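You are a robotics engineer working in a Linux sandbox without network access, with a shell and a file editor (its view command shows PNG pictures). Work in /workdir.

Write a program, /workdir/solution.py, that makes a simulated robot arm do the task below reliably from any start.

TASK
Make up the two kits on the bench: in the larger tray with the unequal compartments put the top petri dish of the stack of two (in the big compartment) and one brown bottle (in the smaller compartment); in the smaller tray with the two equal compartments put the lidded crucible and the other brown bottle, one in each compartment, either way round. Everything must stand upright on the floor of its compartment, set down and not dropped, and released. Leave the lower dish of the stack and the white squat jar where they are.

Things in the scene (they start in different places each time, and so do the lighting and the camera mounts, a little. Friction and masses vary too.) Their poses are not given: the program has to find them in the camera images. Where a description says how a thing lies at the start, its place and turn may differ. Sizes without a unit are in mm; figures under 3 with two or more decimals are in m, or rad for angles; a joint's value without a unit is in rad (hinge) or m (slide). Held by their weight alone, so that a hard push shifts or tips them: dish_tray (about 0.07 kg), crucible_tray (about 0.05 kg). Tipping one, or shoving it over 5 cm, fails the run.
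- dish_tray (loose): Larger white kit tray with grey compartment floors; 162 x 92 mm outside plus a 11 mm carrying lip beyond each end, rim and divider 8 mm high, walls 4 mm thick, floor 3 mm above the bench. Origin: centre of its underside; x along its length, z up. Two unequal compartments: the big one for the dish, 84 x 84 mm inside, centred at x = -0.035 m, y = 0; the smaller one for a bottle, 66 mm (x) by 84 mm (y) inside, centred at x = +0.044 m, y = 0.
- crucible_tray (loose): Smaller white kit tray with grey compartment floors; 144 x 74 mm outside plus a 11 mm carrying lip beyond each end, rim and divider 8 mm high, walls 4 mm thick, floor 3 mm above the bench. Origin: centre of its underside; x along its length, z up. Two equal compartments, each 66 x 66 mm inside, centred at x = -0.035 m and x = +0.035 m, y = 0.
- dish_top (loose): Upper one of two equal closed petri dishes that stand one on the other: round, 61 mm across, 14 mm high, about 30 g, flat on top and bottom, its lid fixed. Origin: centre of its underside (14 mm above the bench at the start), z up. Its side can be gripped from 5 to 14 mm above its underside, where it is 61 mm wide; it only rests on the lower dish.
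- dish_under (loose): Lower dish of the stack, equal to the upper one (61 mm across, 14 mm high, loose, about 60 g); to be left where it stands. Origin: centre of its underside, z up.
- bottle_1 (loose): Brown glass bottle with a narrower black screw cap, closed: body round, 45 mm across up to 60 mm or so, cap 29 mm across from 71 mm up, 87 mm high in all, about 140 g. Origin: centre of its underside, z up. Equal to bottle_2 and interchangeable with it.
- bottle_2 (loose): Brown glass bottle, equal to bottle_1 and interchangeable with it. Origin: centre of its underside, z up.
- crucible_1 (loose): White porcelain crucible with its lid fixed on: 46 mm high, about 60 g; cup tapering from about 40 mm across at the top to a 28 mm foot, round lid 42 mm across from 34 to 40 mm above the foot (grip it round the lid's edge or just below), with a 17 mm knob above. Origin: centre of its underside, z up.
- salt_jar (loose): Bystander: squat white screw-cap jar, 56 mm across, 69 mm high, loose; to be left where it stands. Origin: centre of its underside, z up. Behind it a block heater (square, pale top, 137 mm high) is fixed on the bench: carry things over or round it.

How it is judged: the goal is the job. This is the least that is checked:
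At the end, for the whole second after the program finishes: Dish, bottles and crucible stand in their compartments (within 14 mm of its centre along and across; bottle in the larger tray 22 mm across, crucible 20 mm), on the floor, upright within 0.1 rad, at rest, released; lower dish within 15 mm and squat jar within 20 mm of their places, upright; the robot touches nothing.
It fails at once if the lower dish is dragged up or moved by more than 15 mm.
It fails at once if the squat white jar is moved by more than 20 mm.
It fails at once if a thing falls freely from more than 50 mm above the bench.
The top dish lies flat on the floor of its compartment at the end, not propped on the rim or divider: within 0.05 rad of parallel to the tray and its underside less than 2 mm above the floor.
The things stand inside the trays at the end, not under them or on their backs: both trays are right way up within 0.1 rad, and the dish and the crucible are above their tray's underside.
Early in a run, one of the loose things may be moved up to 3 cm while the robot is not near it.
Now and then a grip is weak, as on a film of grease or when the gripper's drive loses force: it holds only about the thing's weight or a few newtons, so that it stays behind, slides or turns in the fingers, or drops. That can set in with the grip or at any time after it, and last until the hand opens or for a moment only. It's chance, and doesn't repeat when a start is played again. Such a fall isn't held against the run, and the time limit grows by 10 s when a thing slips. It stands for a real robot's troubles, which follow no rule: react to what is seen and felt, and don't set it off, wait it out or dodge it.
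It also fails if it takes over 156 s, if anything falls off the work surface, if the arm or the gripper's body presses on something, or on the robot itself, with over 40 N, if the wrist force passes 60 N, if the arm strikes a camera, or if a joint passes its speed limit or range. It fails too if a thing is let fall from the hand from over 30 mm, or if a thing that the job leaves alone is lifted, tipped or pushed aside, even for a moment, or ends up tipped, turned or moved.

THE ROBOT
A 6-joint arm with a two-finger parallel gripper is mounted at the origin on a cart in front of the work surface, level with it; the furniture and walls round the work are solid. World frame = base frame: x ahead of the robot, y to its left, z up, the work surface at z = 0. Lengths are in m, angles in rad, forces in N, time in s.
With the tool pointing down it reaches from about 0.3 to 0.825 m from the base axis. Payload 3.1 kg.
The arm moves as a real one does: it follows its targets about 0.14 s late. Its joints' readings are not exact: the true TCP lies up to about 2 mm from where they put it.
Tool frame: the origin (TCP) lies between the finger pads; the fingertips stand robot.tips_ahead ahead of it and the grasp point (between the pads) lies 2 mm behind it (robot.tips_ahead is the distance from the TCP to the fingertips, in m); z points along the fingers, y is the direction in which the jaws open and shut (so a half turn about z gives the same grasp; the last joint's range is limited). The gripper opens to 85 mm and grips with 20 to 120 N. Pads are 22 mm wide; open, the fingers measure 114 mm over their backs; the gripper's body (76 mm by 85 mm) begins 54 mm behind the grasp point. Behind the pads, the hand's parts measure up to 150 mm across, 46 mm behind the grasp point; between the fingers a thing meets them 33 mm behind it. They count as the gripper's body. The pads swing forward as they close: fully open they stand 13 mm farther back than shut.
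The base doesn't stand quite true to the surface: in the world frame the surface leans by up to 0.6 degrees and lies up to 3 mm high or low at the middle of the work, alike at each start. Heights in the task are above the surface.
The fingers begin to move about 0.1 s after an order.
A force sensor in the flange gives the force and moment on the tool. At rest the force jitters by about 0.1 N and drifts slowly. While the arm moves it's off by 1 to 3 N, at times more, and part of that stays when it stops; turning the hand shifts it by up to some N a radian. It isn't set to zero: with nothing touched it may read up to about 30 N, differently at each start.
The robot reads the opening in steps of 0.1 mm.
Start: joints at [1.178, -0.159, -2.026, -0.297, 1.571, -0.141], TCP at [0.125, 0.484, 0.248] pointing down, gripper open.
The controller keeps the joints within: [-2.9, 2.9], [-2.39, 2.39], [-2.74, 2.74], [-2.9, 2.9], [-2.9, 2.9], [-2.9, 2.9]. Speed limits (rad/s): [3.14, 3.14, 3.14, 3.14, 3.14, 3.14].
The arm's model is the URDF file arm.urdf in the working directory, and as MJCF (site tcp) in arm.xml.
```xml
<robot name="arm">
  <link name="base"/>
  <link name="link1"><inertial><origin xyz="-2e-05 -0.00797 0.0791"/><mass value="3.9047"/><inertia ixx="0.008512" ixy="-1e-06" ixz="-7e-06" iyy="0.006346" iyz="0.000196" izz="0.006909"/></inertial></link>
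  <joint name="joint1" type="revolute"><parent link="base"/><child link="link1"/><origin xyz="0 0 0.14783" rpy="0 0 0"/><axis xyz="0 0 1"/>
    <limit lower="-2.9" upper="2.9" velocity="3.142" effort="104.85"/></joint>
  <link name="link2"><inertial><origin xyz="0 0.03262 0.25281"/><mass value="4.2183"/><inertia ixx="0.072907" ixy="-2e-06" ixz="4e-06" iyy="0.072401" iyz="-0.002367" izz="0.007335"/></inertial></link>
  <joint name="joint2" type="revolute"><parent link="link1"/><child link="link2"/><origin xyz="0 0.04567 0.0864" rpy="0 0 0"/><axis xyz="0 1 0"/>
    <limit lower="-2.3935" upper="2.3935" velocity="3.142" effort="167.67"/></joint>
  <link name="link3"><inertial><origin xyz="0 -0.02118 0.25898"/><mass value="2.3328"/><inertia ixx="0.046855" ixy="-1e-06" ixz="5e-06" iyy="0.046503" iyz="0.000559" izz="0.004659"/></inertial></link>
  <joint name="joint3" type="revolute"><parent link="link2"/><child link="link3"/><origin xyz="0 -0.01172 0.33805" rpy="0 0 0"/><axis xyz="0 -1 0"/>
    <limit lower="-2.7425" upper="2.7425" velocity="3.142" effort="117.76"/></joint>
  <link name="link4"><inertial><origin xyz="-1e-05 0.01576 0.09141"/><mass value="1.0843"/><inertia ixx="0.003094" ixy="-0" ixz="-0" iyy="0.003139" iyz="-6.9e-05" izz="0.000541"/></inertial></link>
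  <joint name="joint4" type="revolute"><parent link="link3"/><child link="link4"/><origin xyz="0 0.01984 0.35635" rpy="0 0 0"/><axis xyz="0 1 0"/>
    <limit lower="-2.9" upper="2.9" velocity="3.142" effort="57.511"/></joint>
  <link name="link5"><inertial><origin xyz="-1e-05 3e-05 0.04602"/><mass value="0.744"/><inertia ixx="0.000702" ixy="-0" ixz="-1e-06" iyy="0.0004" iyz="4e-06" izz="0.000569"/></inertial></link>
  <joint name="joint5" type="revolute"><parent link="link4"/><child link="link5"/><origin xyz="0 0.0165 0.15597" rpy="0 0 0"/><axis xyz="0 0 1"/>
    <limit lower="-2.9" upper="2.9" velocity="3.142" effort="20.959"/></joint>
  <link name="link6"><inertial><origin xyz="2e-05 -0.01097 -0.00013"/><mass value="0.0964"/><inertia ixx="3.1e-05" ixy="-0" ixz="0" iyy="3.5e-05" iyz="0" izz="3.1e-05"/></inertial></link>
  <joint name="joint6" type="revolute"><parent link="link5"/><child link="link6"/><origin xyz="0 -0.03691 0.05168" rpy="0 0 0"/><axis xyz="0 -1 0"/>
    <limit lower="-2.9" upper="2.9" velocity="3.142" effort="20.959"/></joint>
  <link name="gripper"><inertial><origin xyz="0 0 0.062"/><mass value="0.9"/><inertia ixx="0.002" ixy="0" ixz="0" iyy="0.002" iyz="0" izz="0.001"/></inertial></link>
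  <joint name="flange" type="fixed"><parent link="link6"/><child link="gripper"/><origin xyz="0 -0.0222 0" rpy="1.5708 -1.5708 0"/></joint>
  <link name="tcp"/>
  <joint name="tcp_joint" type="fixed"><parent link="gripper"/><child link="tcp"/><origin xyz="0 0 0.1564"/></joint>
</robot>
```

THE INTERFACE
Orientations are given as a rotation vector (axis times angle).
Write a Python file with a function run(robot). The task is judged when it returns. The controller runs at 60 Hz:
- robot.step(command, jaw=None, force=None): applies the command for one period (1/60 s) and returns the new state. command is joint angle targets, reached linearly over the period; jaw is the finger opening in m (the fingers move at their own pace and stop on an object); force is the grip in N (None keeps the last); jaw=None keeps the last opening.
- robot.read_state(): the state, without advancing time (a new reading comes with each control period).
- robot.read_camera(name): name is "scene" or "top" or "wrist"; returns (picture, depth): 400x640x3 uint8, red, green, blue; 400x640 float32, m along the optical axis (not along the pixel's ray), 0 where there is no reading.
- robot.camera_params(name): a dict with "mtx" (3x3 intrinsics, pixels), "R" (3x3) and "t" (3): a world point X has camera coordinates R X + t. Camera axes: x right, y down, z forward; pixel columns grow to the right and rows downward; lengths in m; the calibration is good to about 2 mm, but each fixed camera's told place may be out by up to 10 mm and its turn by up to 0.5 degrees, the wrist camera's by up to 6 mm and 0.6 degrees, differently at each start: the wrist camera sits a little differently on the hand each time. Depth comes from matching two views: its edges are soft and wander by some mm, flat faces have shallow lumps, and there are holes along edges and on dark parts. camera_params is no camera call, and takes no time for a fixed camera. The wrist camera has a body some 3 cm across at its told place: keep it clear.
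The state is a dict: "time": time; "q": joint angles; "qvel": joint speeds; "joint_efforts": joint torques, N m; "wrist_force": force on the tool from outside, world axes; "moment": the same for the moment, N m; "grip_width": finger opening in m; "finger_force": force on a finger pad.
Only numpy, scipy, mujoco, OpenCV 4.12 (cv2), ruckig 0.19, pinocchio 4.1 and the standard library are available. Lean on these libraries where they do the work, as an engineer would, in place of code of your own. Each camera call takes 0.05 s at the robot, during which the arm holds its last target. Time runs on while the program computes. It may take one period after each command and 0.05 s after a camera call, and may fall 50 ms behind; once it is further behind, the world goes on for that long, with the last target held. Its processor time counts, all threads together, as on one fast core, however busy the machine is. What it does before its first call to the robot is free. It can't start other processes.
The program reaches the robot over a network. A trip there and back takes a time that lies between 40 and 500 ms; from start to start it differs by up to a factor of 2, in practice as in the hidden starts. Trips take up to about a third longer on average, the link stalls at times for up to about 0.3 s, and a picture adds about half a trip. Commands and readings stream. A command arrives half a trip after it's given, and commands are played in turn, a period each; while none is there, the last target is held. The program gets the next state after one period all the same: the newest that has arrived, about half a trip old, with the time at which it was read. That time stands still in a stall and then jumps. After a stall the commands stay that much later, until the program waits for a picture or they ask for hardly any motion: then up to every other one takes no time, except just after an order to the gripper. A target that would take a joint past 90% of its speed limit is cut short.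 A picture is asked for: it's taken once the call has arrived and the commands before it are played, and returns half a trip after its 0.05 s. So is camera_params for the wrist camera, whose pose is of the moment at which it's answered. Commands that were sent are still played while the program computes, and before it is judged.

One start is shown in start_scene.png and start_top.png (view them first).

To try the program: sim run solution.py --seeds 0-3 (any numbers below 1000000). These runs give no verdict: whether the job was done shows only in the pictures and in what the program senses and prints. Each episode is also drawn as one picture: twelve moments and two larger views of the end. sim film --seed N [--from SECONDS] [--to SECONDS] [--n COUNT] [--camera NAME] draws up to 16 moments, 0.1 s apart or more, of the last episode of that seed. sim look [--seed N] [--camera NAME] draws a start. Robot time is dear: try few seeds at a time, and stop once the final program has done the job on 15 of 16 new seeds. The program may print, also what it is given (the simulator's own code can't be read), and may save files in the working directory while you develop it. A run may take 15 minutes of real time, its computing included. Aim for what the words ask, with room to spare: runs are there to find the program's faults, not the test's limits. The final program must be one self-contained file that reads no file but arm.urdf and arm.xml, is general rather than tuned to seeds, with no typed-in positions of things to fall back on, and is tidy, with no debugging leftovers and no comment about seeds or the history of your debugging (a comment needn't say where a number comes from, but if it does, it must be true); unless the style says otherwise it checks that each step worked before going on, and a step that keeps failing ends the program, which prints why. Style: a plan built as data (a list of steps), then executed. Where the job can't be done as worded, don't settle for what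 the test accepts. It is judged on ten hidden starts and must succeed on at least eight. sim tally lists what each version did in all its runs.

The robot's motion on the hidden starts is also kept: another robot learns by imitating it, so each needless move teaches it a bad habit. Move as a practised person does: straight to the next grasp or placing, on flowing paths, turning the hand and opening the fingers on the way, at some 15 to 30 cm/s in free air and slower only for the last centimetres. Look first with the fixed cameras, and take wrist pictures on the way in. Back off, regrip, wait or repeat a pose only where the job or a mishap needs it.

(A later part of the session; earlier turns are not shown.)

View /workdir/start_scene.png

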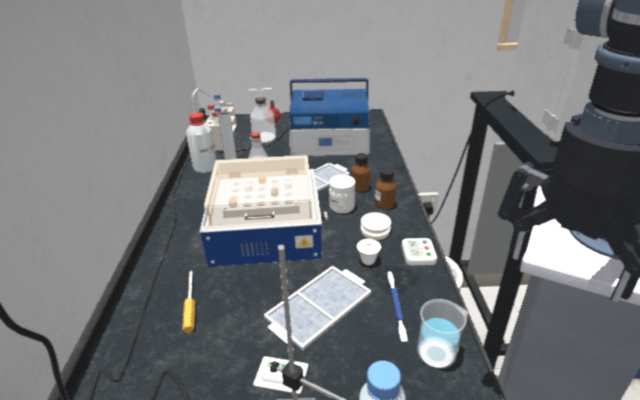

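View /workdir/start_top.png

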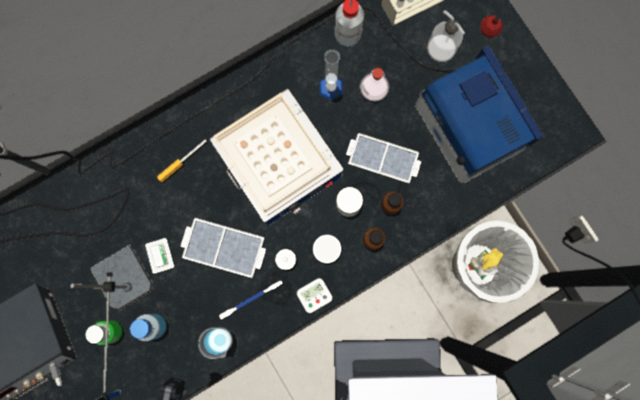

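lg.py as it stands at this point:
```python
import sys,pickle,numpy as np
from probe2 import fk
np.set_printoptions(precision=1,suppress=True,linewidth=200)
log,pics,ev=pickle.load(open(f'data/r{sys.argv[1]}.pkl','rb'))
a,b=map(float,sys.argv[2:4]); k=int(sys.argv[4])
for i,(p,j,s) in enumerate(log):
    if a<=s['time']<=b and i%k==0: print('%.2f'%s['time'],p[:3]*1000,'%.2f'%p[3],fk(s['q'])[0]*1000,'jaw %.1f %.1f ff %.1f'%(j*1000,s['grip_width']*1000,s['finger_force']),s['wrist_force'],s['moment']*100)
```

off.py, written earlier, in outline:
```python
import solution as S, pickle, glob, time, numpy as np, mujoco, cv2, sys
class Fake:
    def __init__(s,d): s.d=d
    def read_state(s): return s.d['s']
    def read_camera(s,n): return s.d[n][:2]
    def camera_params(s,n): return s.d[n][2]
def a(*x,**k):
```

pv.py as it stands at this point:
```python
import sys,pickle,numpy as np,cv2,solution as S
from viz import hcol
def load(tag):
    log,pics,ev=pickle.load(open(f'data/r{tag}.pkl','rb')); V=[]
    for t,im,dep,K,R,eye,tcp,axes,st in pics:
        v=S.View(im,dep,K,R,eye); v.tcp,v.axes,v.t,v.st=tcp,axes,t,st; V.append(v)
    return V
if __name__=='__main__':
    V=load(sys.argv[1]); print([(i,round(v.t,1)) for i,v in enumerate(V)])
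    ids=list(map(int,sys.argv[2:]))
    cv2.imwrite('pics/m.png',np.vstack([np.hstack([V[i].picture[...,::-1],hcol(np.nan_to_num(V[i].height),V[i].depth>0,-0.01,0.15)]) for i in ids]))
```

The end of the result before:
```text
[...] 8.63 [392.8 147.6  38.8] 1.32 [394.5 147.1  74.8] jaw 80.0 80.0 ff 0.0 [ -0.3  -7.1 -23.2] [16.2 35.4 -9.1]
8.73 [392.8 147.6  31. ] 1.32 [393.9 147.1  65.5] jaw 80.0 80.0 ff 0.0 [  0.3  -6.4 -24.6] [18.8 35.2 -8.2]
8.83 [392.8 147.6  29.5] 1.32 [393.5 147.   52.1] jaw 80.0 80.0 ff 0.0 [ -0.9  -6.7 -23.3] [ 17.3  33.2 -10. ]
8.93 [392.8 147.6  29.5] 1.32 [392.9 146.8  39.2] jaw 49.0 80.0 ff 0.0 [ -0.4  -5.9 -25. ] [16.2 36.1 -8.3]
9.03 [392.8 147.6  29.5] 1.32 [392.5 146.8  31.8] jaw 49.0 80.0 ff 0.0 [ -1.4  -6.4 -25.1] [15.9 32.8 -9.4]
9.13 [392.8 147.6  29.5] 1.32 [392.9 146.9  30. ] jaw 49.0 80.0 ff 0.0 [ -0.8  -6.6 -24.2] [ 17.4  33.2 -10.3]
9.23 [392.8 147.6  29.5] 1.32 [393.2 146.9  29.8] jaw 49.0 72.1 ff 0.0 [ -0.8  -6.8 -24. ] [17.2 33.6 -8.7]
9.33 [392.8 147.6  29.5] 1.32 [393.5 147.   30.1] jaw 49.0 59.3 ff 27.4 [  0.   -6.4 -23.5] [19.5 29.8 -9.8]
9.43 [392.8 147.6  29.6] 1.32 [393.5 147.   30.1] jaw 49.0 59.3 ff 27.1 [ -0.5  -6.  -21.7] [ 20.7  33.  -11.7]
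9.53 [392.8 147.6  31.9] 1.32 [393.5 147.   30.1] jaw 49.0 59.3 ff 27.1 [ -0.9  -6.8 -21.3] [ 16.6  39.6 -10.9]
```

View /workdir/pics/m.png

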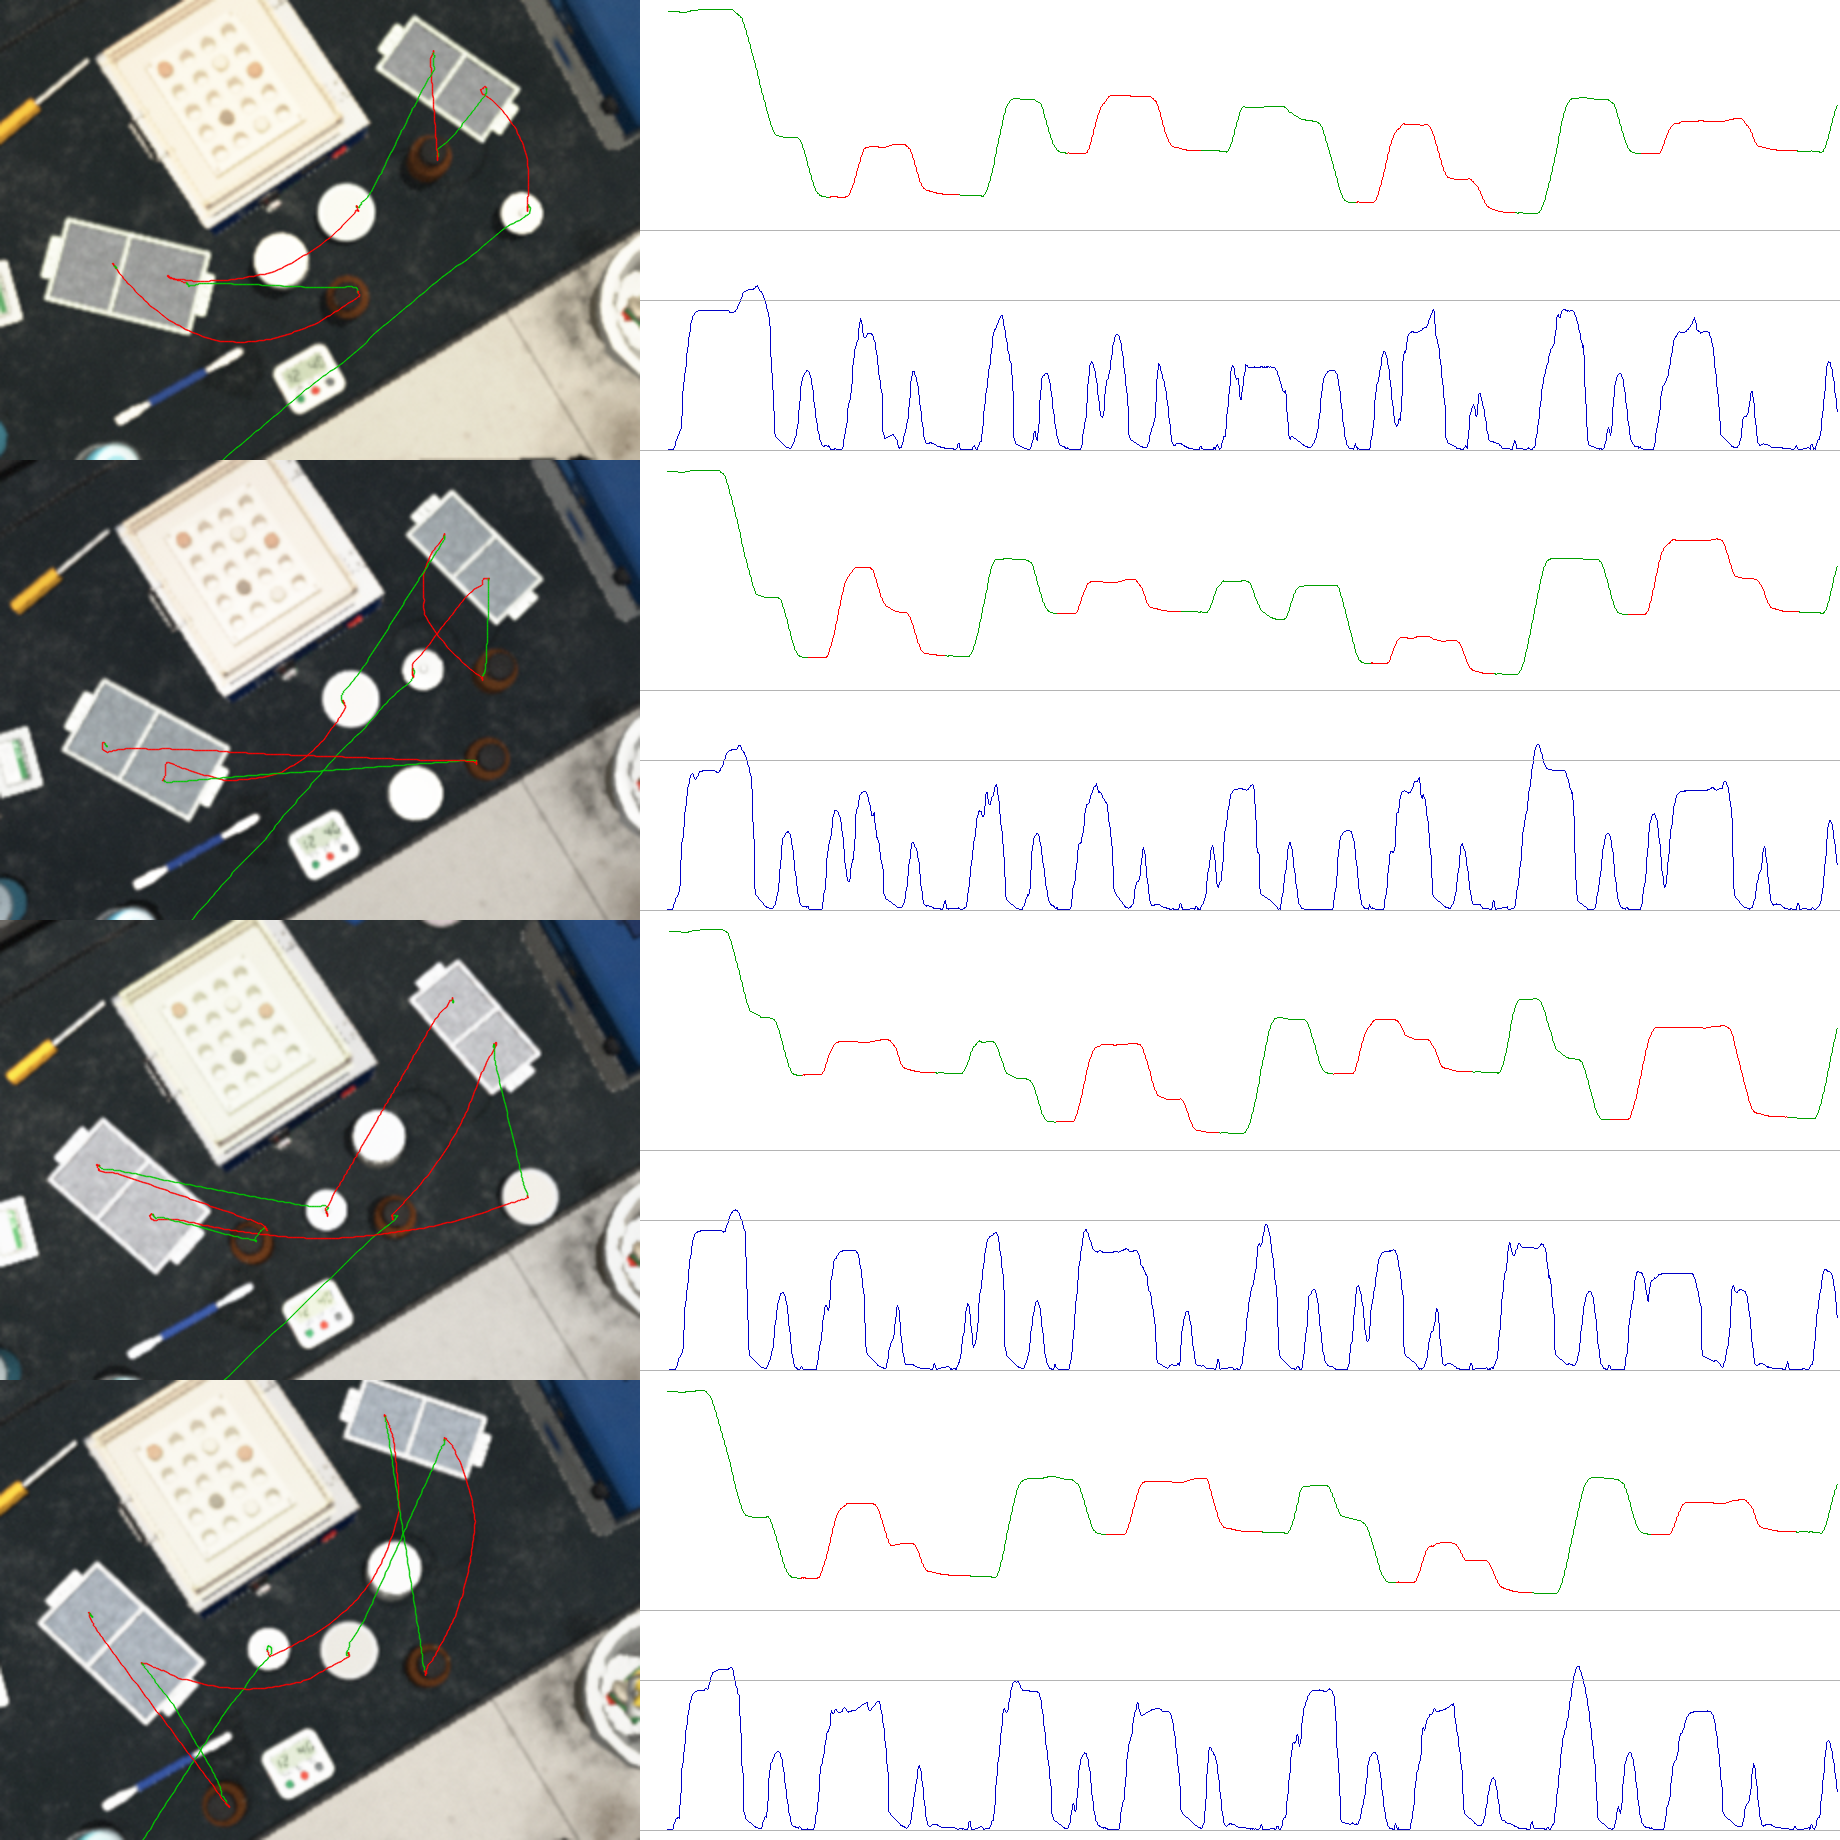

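```bash
cd /workdir; python lg.py 275519450 16.5 20 12 | cut -c1-60; python - <<'E'
from off import *
from pv import load
np.set_printoptions(precision=0,suppress=True,linewidth=200)
fs=sorted(glob.glob('data/p*.pkl'))
for k,name,xy in ((0,'dish',(0.5082,0.1856)),(1,'dish',None),(1,'crucible',None),(5,'crucible',None)):
    d=pickle.load(open(fs[k],'rb')); arm=S.Arm(Fake(d),M); j=S.Job(arm); j.survey(); t=getattr(j,name); xy=np.array(xy) if xy else t.xy
    yaws=np.radians(np.arange(-180,180,15)); w=2*t.shape.radius; B=S.hand_boxes(w+S.JAW_PLAY,arm.tips(w)); h=t.base+t.shape.tips+arm.tips(w)
    print(k,name,xy*1000); print('      ',np.degrees(yaws))
    for i,b in enumerate(B): print('box',i,S.clearances(b[None],xy,h,yaws,j.clutter)*1000)
    for o in j.things[:5]:
        if o is not t: print(o.name[:5],S.clearances(B,xy,h,yaws,o.cylinders())*1000)
E
python pv.py 266684366 8 9;  cp pics/m.png pics/m2.png; python pv.py 275519450 8
```

View /workdir/pics/m2.png

```text
16.58 [543.9 163.1 117.9] 1.00 [599.2 126.9 121. ] jaw 80.0 
16.78 [505.9 186.9 101.2] 0.68 [558.4 153.1 121.2] jaw 80.0 
16.98 [489.4 197.2  79.5] 0.54 [519.4 179.4 110.7] jaw 80.0 
17.18 [488.7 197.6  77.2] 0.53 [495.1 198.8  91. ] jaw 80.0 
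17.62 [488.7 197.6  81.6] 0.51 [488.8 199.6  78.8] jaw 80.0 
17.82 [488.6 197.7 106.5] 0.29 [488.1 199.1  78.2] jaw 80.0 
18.02 [488.5 197.7 121.6] -0.05 [484.4 197.8  92.3] jaw 80.0
18.22 [488.3 197.7 121.9] -0.40 [485.5 198.1 113.1] jaw 80.0
18.42 [488.2 197.8 121.9] -0.75 [484.8 197.9 115.6] jaw 80.0
18.62 [488.1 197.8 121.9] -1.09 [484.7 197.9 115.7] jaw 80.0
18.82 [487.9 197.8 121.9] -1.44 [484.7 197.9 115.9] jaw 80.0
19.02 [487.8 197.9 120.3] -1.79 [484.8 197.9 116. ] jaw 80.0
19.22 [487.7 197.9  97.9] -2.13 [484.8 197.9 116.1] jaw 80.0
19.42 [487.6 197.9  66.2] -2.32 [488.  198.8 106.5] jaw 80.0
19.62 [487.6 197.9  36.7] -2.35 [487.7 198.8  75.9] jaw 80.0
19.82 [487.6 197.9  29. ] -2.35 [487.4 198.6  44.9] jaw 80.0
0 dish [508. 186.]
       [-180. -165. -150. -135. -120. -105.  -90.  -75.  -60.  -45.  -30.  -15.    0.   15.   30.   45.   60.   75.   90.  105.  120.  135.  150.  165.]
box 0 [14. 15. 25. 32. 20. 10.  2.  1.  1.  0.  4.  6. 14. 15. 25. 32. 20. 10.  2.  1.  1.  0.  4.  6.]
box 1 [ 8. 13. 22. 27. 15.  3. -4. -4. -5. -5. -2.  4.  8. 13. 22. 27. 15.  3. -4. -4. -5. -5. -2.  4.]
box 2 [-1.  4. 18. 18.  7. -4. -5. -5. -5. -5. -5. -5. -1.  4. 18. 18.  7. -4. -5. -5. -5. -5. -5. -5.]
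box 3 [-1.  4. 17. 17.  0. -5. -5. -5. -5. -5. -5. -5. -1.  4. 17. 17.  0. -5. -5. -5. -5. -5. -5. -5.]
box 4 [ 4.  8. 13.  4.  2. -1.  2.  4.  9.  1.  3.  2.  4.  8. 13.  4.  2. -1.  2.  4.  9.  1.  3.  2.]
box 5 [50. 50. 50. 50. 50. 50. 49. 42. 35. 24. 11. -2. -2. -3. -3. -3. -2. -1.  1. 12. 31. 42. 50. 50.]
box 6 [50. 50. 50. 50. 50. 50. 50. 50. 50. 50. 50. 50. 50. 50. 50. 50. 50. 50. 50. 50. 50. 50. 50. 50.]
jar [ 5. -7. -6. -7. -7.  6. 19. 19. 21. 20. 19. 19.  5. -7. -6. -7. -7.  6. 19. 19. 21. 20. 19. 19.]
cruci [50. 50. 50. 50. 50. 50. 50. 50. 50. 50. 50. 50. 50. 50. 50. 50. 50. 50. 50. 50. 50. 50. 50. 50.]
first [30. 26. 22. 19.  1. -3. -3. -3.  6. 20. 22. 28. 30. 26. 22. 19.  1. -3. -3. -3.  6. 20. 22. 28.]
secon [15.  3.  5.  3.  9. 22. 26. 36. 41. 38. 30. 22. 15.  3.  5.  3.  9. 22. 26. 36. 41. 38. 30. 22.]
1 dish [488. 200.]
       [-180. -165. -150. -135. -120. -105.  -90.  -75.  -60.  -45.  -30.  -15.    0.   15.   30.   45.   60.   75.   90.  105.  120.  135.  150.  165.]
box 0 [13. 25. 36. 40. 31. 25. 17. 12.  9.  7.  7.  6. 13. 25. 36. 40. 31. 25. 17. 12.  9.  7.  7.  6.]
box 1 [ 9. 22. 33. 35. 25. 20. 11.  6.  3.  2.  2.  2.  9. 22. 33. 35. 25. 20. 11.  6.  3.  2.  2.  2.]
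box 2 [ 3. 18. 27. 28. 13.  9. -2. -5. -5. -5. -5. -4.  3. 18. 27. 28. 13.  9. -2. -5. -5. -5. -5. -4.]
box 3 [ 3. 18. 30. 28.  9.  2. -3. -5. -5. -5. -5. -5.  3. 18. 30. 28.  9.  2. -3. -5. -5. -5. -5. -5.]
box 4 [ 7.  9. 16. 20. 10. 10.  7.  7. 13. 16.  9.  8.  7.  9. 16. 20. 10. 10.  7.  7. 13. 16.  9.  8.]
box 5 [50. 50. 50. 50. 50. 50. 50. 48. 42. 29. 11. -3. -3. -3. -2. -2. -2. -1.  1. 17. 38. 46. 50. 50.]
box 6 [50. 50. 50. 50. 50. 50. 50. 50. 50. 50. 50. 50. 50. 50. 50. 50. 50. 50. 50. 50. 50. 50. 50. 50.]
jar [38. 48. 50. 50. 42. 36. 26. 16. 18. 16. 20. 34. 38. 48. 50. 50. 42. 36. 26. 16. 18. 16. 20. 34.]
cruci [ 5.  5.  5.  5. 15. 31. 41. 42. 42. 39. 27. 11.  5.  5.  5.  5. 15. 31. 41. 42. 42. 39. 27. 11.]
first [50. 50. 50. 50. 50. 50. 50. 50. 50. 50. 50. 50. 50. 50. 50. 50. 50. 50. 50. 50. 50. 50. 50. 50.]
secon [50. 50. 50. 50. 50. 50. 50. 50. 50. 50. 50. 50. 50. 50. 50. 50. 50. 50. 50. 50. 50. 50. 50. 50.]
1 crucible [519. 117.]
       [-180. -165. -150. -135. -120. -105.  -90.  -75.  -60.  -45.  -30.  -15.    0.   15.   30.   45.   60.   75.   90.  105.  120.  135.  150.  165.]
box 0 [48. 50. 50. 50. 50. 49. 43. 39. 38. 39. 38. 41. 48. 50. 50. 50. 50. 49. 43. 39. 38. 39. 38. 41.]
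box 1 [43. 50. 50. 50. 50. 44. 36. 32. 31. 33. 31. 34. 43. 50. 50. 50. 50. 44. 36. 32. 31. 33. 31. 34.]
box 2 [32. 45. 50. 50. 49. 35. 24. 20. 23. 22. 21. 25. 32. 45. 50. 50. 49. 35. 24. 20. 23. 22. 21. 25.]
box 3 [28. 42. 50. 50. 49. 35. 24.  7.  7.  7. 10. 12. 28. 42. 50. 50. 49. 35. 24.  7.  7.  7. 10. 12.]
box 4 [26. 32. 38. 39. 33. 23. 23. 29. 34. 35. 29. 22. 26. 32. 38. 39. 33. 23. 23. 29. 34. 35. 29. 22.]
box 5 [50. 50. 50. 50. 50. 50. 50. 50. 50. 50. 49. 46. 36. 15.  5.  7.  5.  8. 21. 34. 48. 50. 50. 50.]
box 6 [50. 50. 50. 50. 50. 50. 50. 50. 50. 50. 50. 50. 50. 50. 50. 50. 50. 50. 50. 50. 50. 50. 50. 50.]
jar [50. 50. 49. 42. 32. 32. 32. 31. 41. 48. 50. 50. 50. 50. 49. 42. 32. 32. 32. 31. 41. 48. 50. 50.]
dish [10. 12. 11. 11. 17. 23. 32. 38. 38. 30. 23. 15. 10. 12. 11. 11. 17. 23. 32. 38. 38. 30. 23. 15.]
first [39. 49. 50. 50. 43. 36. 28. 19. 22. 20. 23. 36. 39. 49. 50. 50. 43. 36. 28. 19. 22. 20. 23. 36.]
secon [-12. -12.  -2.   4.  12.  19.  21.  17.   9.   4.  -5. -14. -12. -12.  -2.   4.  12.  19.  21.  17.   9.   4.  -5. -14.]
5 crucible [443. 298.]
       [-180. -165. -150. -135. -120. -105.  -90.  -75.  -60.  -45.  -30.  -15.    0.   15.   30.   45.   60.   75.   90.  105.  120.  135.  150.  165.]
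box 0 [33. 39. 31. 23. 14. 11.  5.  6.  5.  8. 14. 23. 33. 39. 31. 23. 14. 11.  5.  6.  5.  8. 14. 23.]
box 1 [30. 35. 25. 18. 11.  5.  4.  2.  3.  2.  9. 18. 30. 35. 25. 18. 11.  5.  4.  2.  3.  2.  9. 18.]
box 2 [24. 29. 15.  8.  1. -4. -5. -5. -5. -5. -2. 12. 24. 29. 15.  8.  1. -4. -5. -5. -5. -5. -2. 12.]
box 3 [24. 28. 18.  6. -4. -5. -5. -5. -5. -5. -2. 12. 24. 28. 18.  6. -4. -5. -5. -5. -5. -5. -2. 12.]
box 4 [ 5. 11.  7.  5.  3.  1.  5.  7.  7.  3. -0.  3.  5. 11.  7.  5.  3.  1.  5.  7.  7.  3. -0.  3.]
box 5 [50. 50. 50. 50. 50. 50. 47. 39. 30. 10. -0.  0. -0. -0. -0.  1.  8. 19. 30. 36. 46. 50. 50. 50.]
box 6 [50. 50. 50. 50. 50. 50. 50. 50. 50. 50. 50. 50. 50. 50. 50. 50. 50. 50. 50. 50. 50. 50. 50. 50.]
jar [30. 32. 30. 34. 46. 50. 50. 50. 50. 50. 46. 35. 30. 32. 30. 34. 46. 50. 50. 50. 50. 50. 46. 35.]
dish [50. 50. 50. 50. 50. 50. 50. 50. 50. 50. 50. 50. 50. 50. 50. 50. 50. 50. 50. 50. 50. 50. 50. 50.]
first [50. 50. 50. 50. 50. 50. 50. 50. 50. 50. 50. 50. 50. 50. 50. 50. 50. 50. 50. 50. 50. 50. 50. 50.]
secon [50. 50. 50. 50. 50. 50. 50. 50. 50. 50. 50. 50. 50. 50. 50. 50. 50. 50. 50. 50. 50. 50. 50. 50.]
[(0, 0.2), (1, 0.4), (2, 3.7), (3, 6.5), (4, 8.4), (5, 9.8), (6, 12.8), (7, 14.7), (8, 16.9), (9, 20.9), (10, 22.7), (11, 24.5), (12, 27.9), (13, 29.9), (14, 30.9), (15, 31.1)]
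[(0, 0.3), (1, 0.5), (2, 3.5), (3, 7.0), (4, 8.8), (5, 10.4), (6, 13.4), (7, 15.3), (8, 17.4), (9, 22.2), (10, 24.0), (11, 26.2), (12, 30.6), (13, 32.4), (14, 33.5), (15, 33.7)]
```

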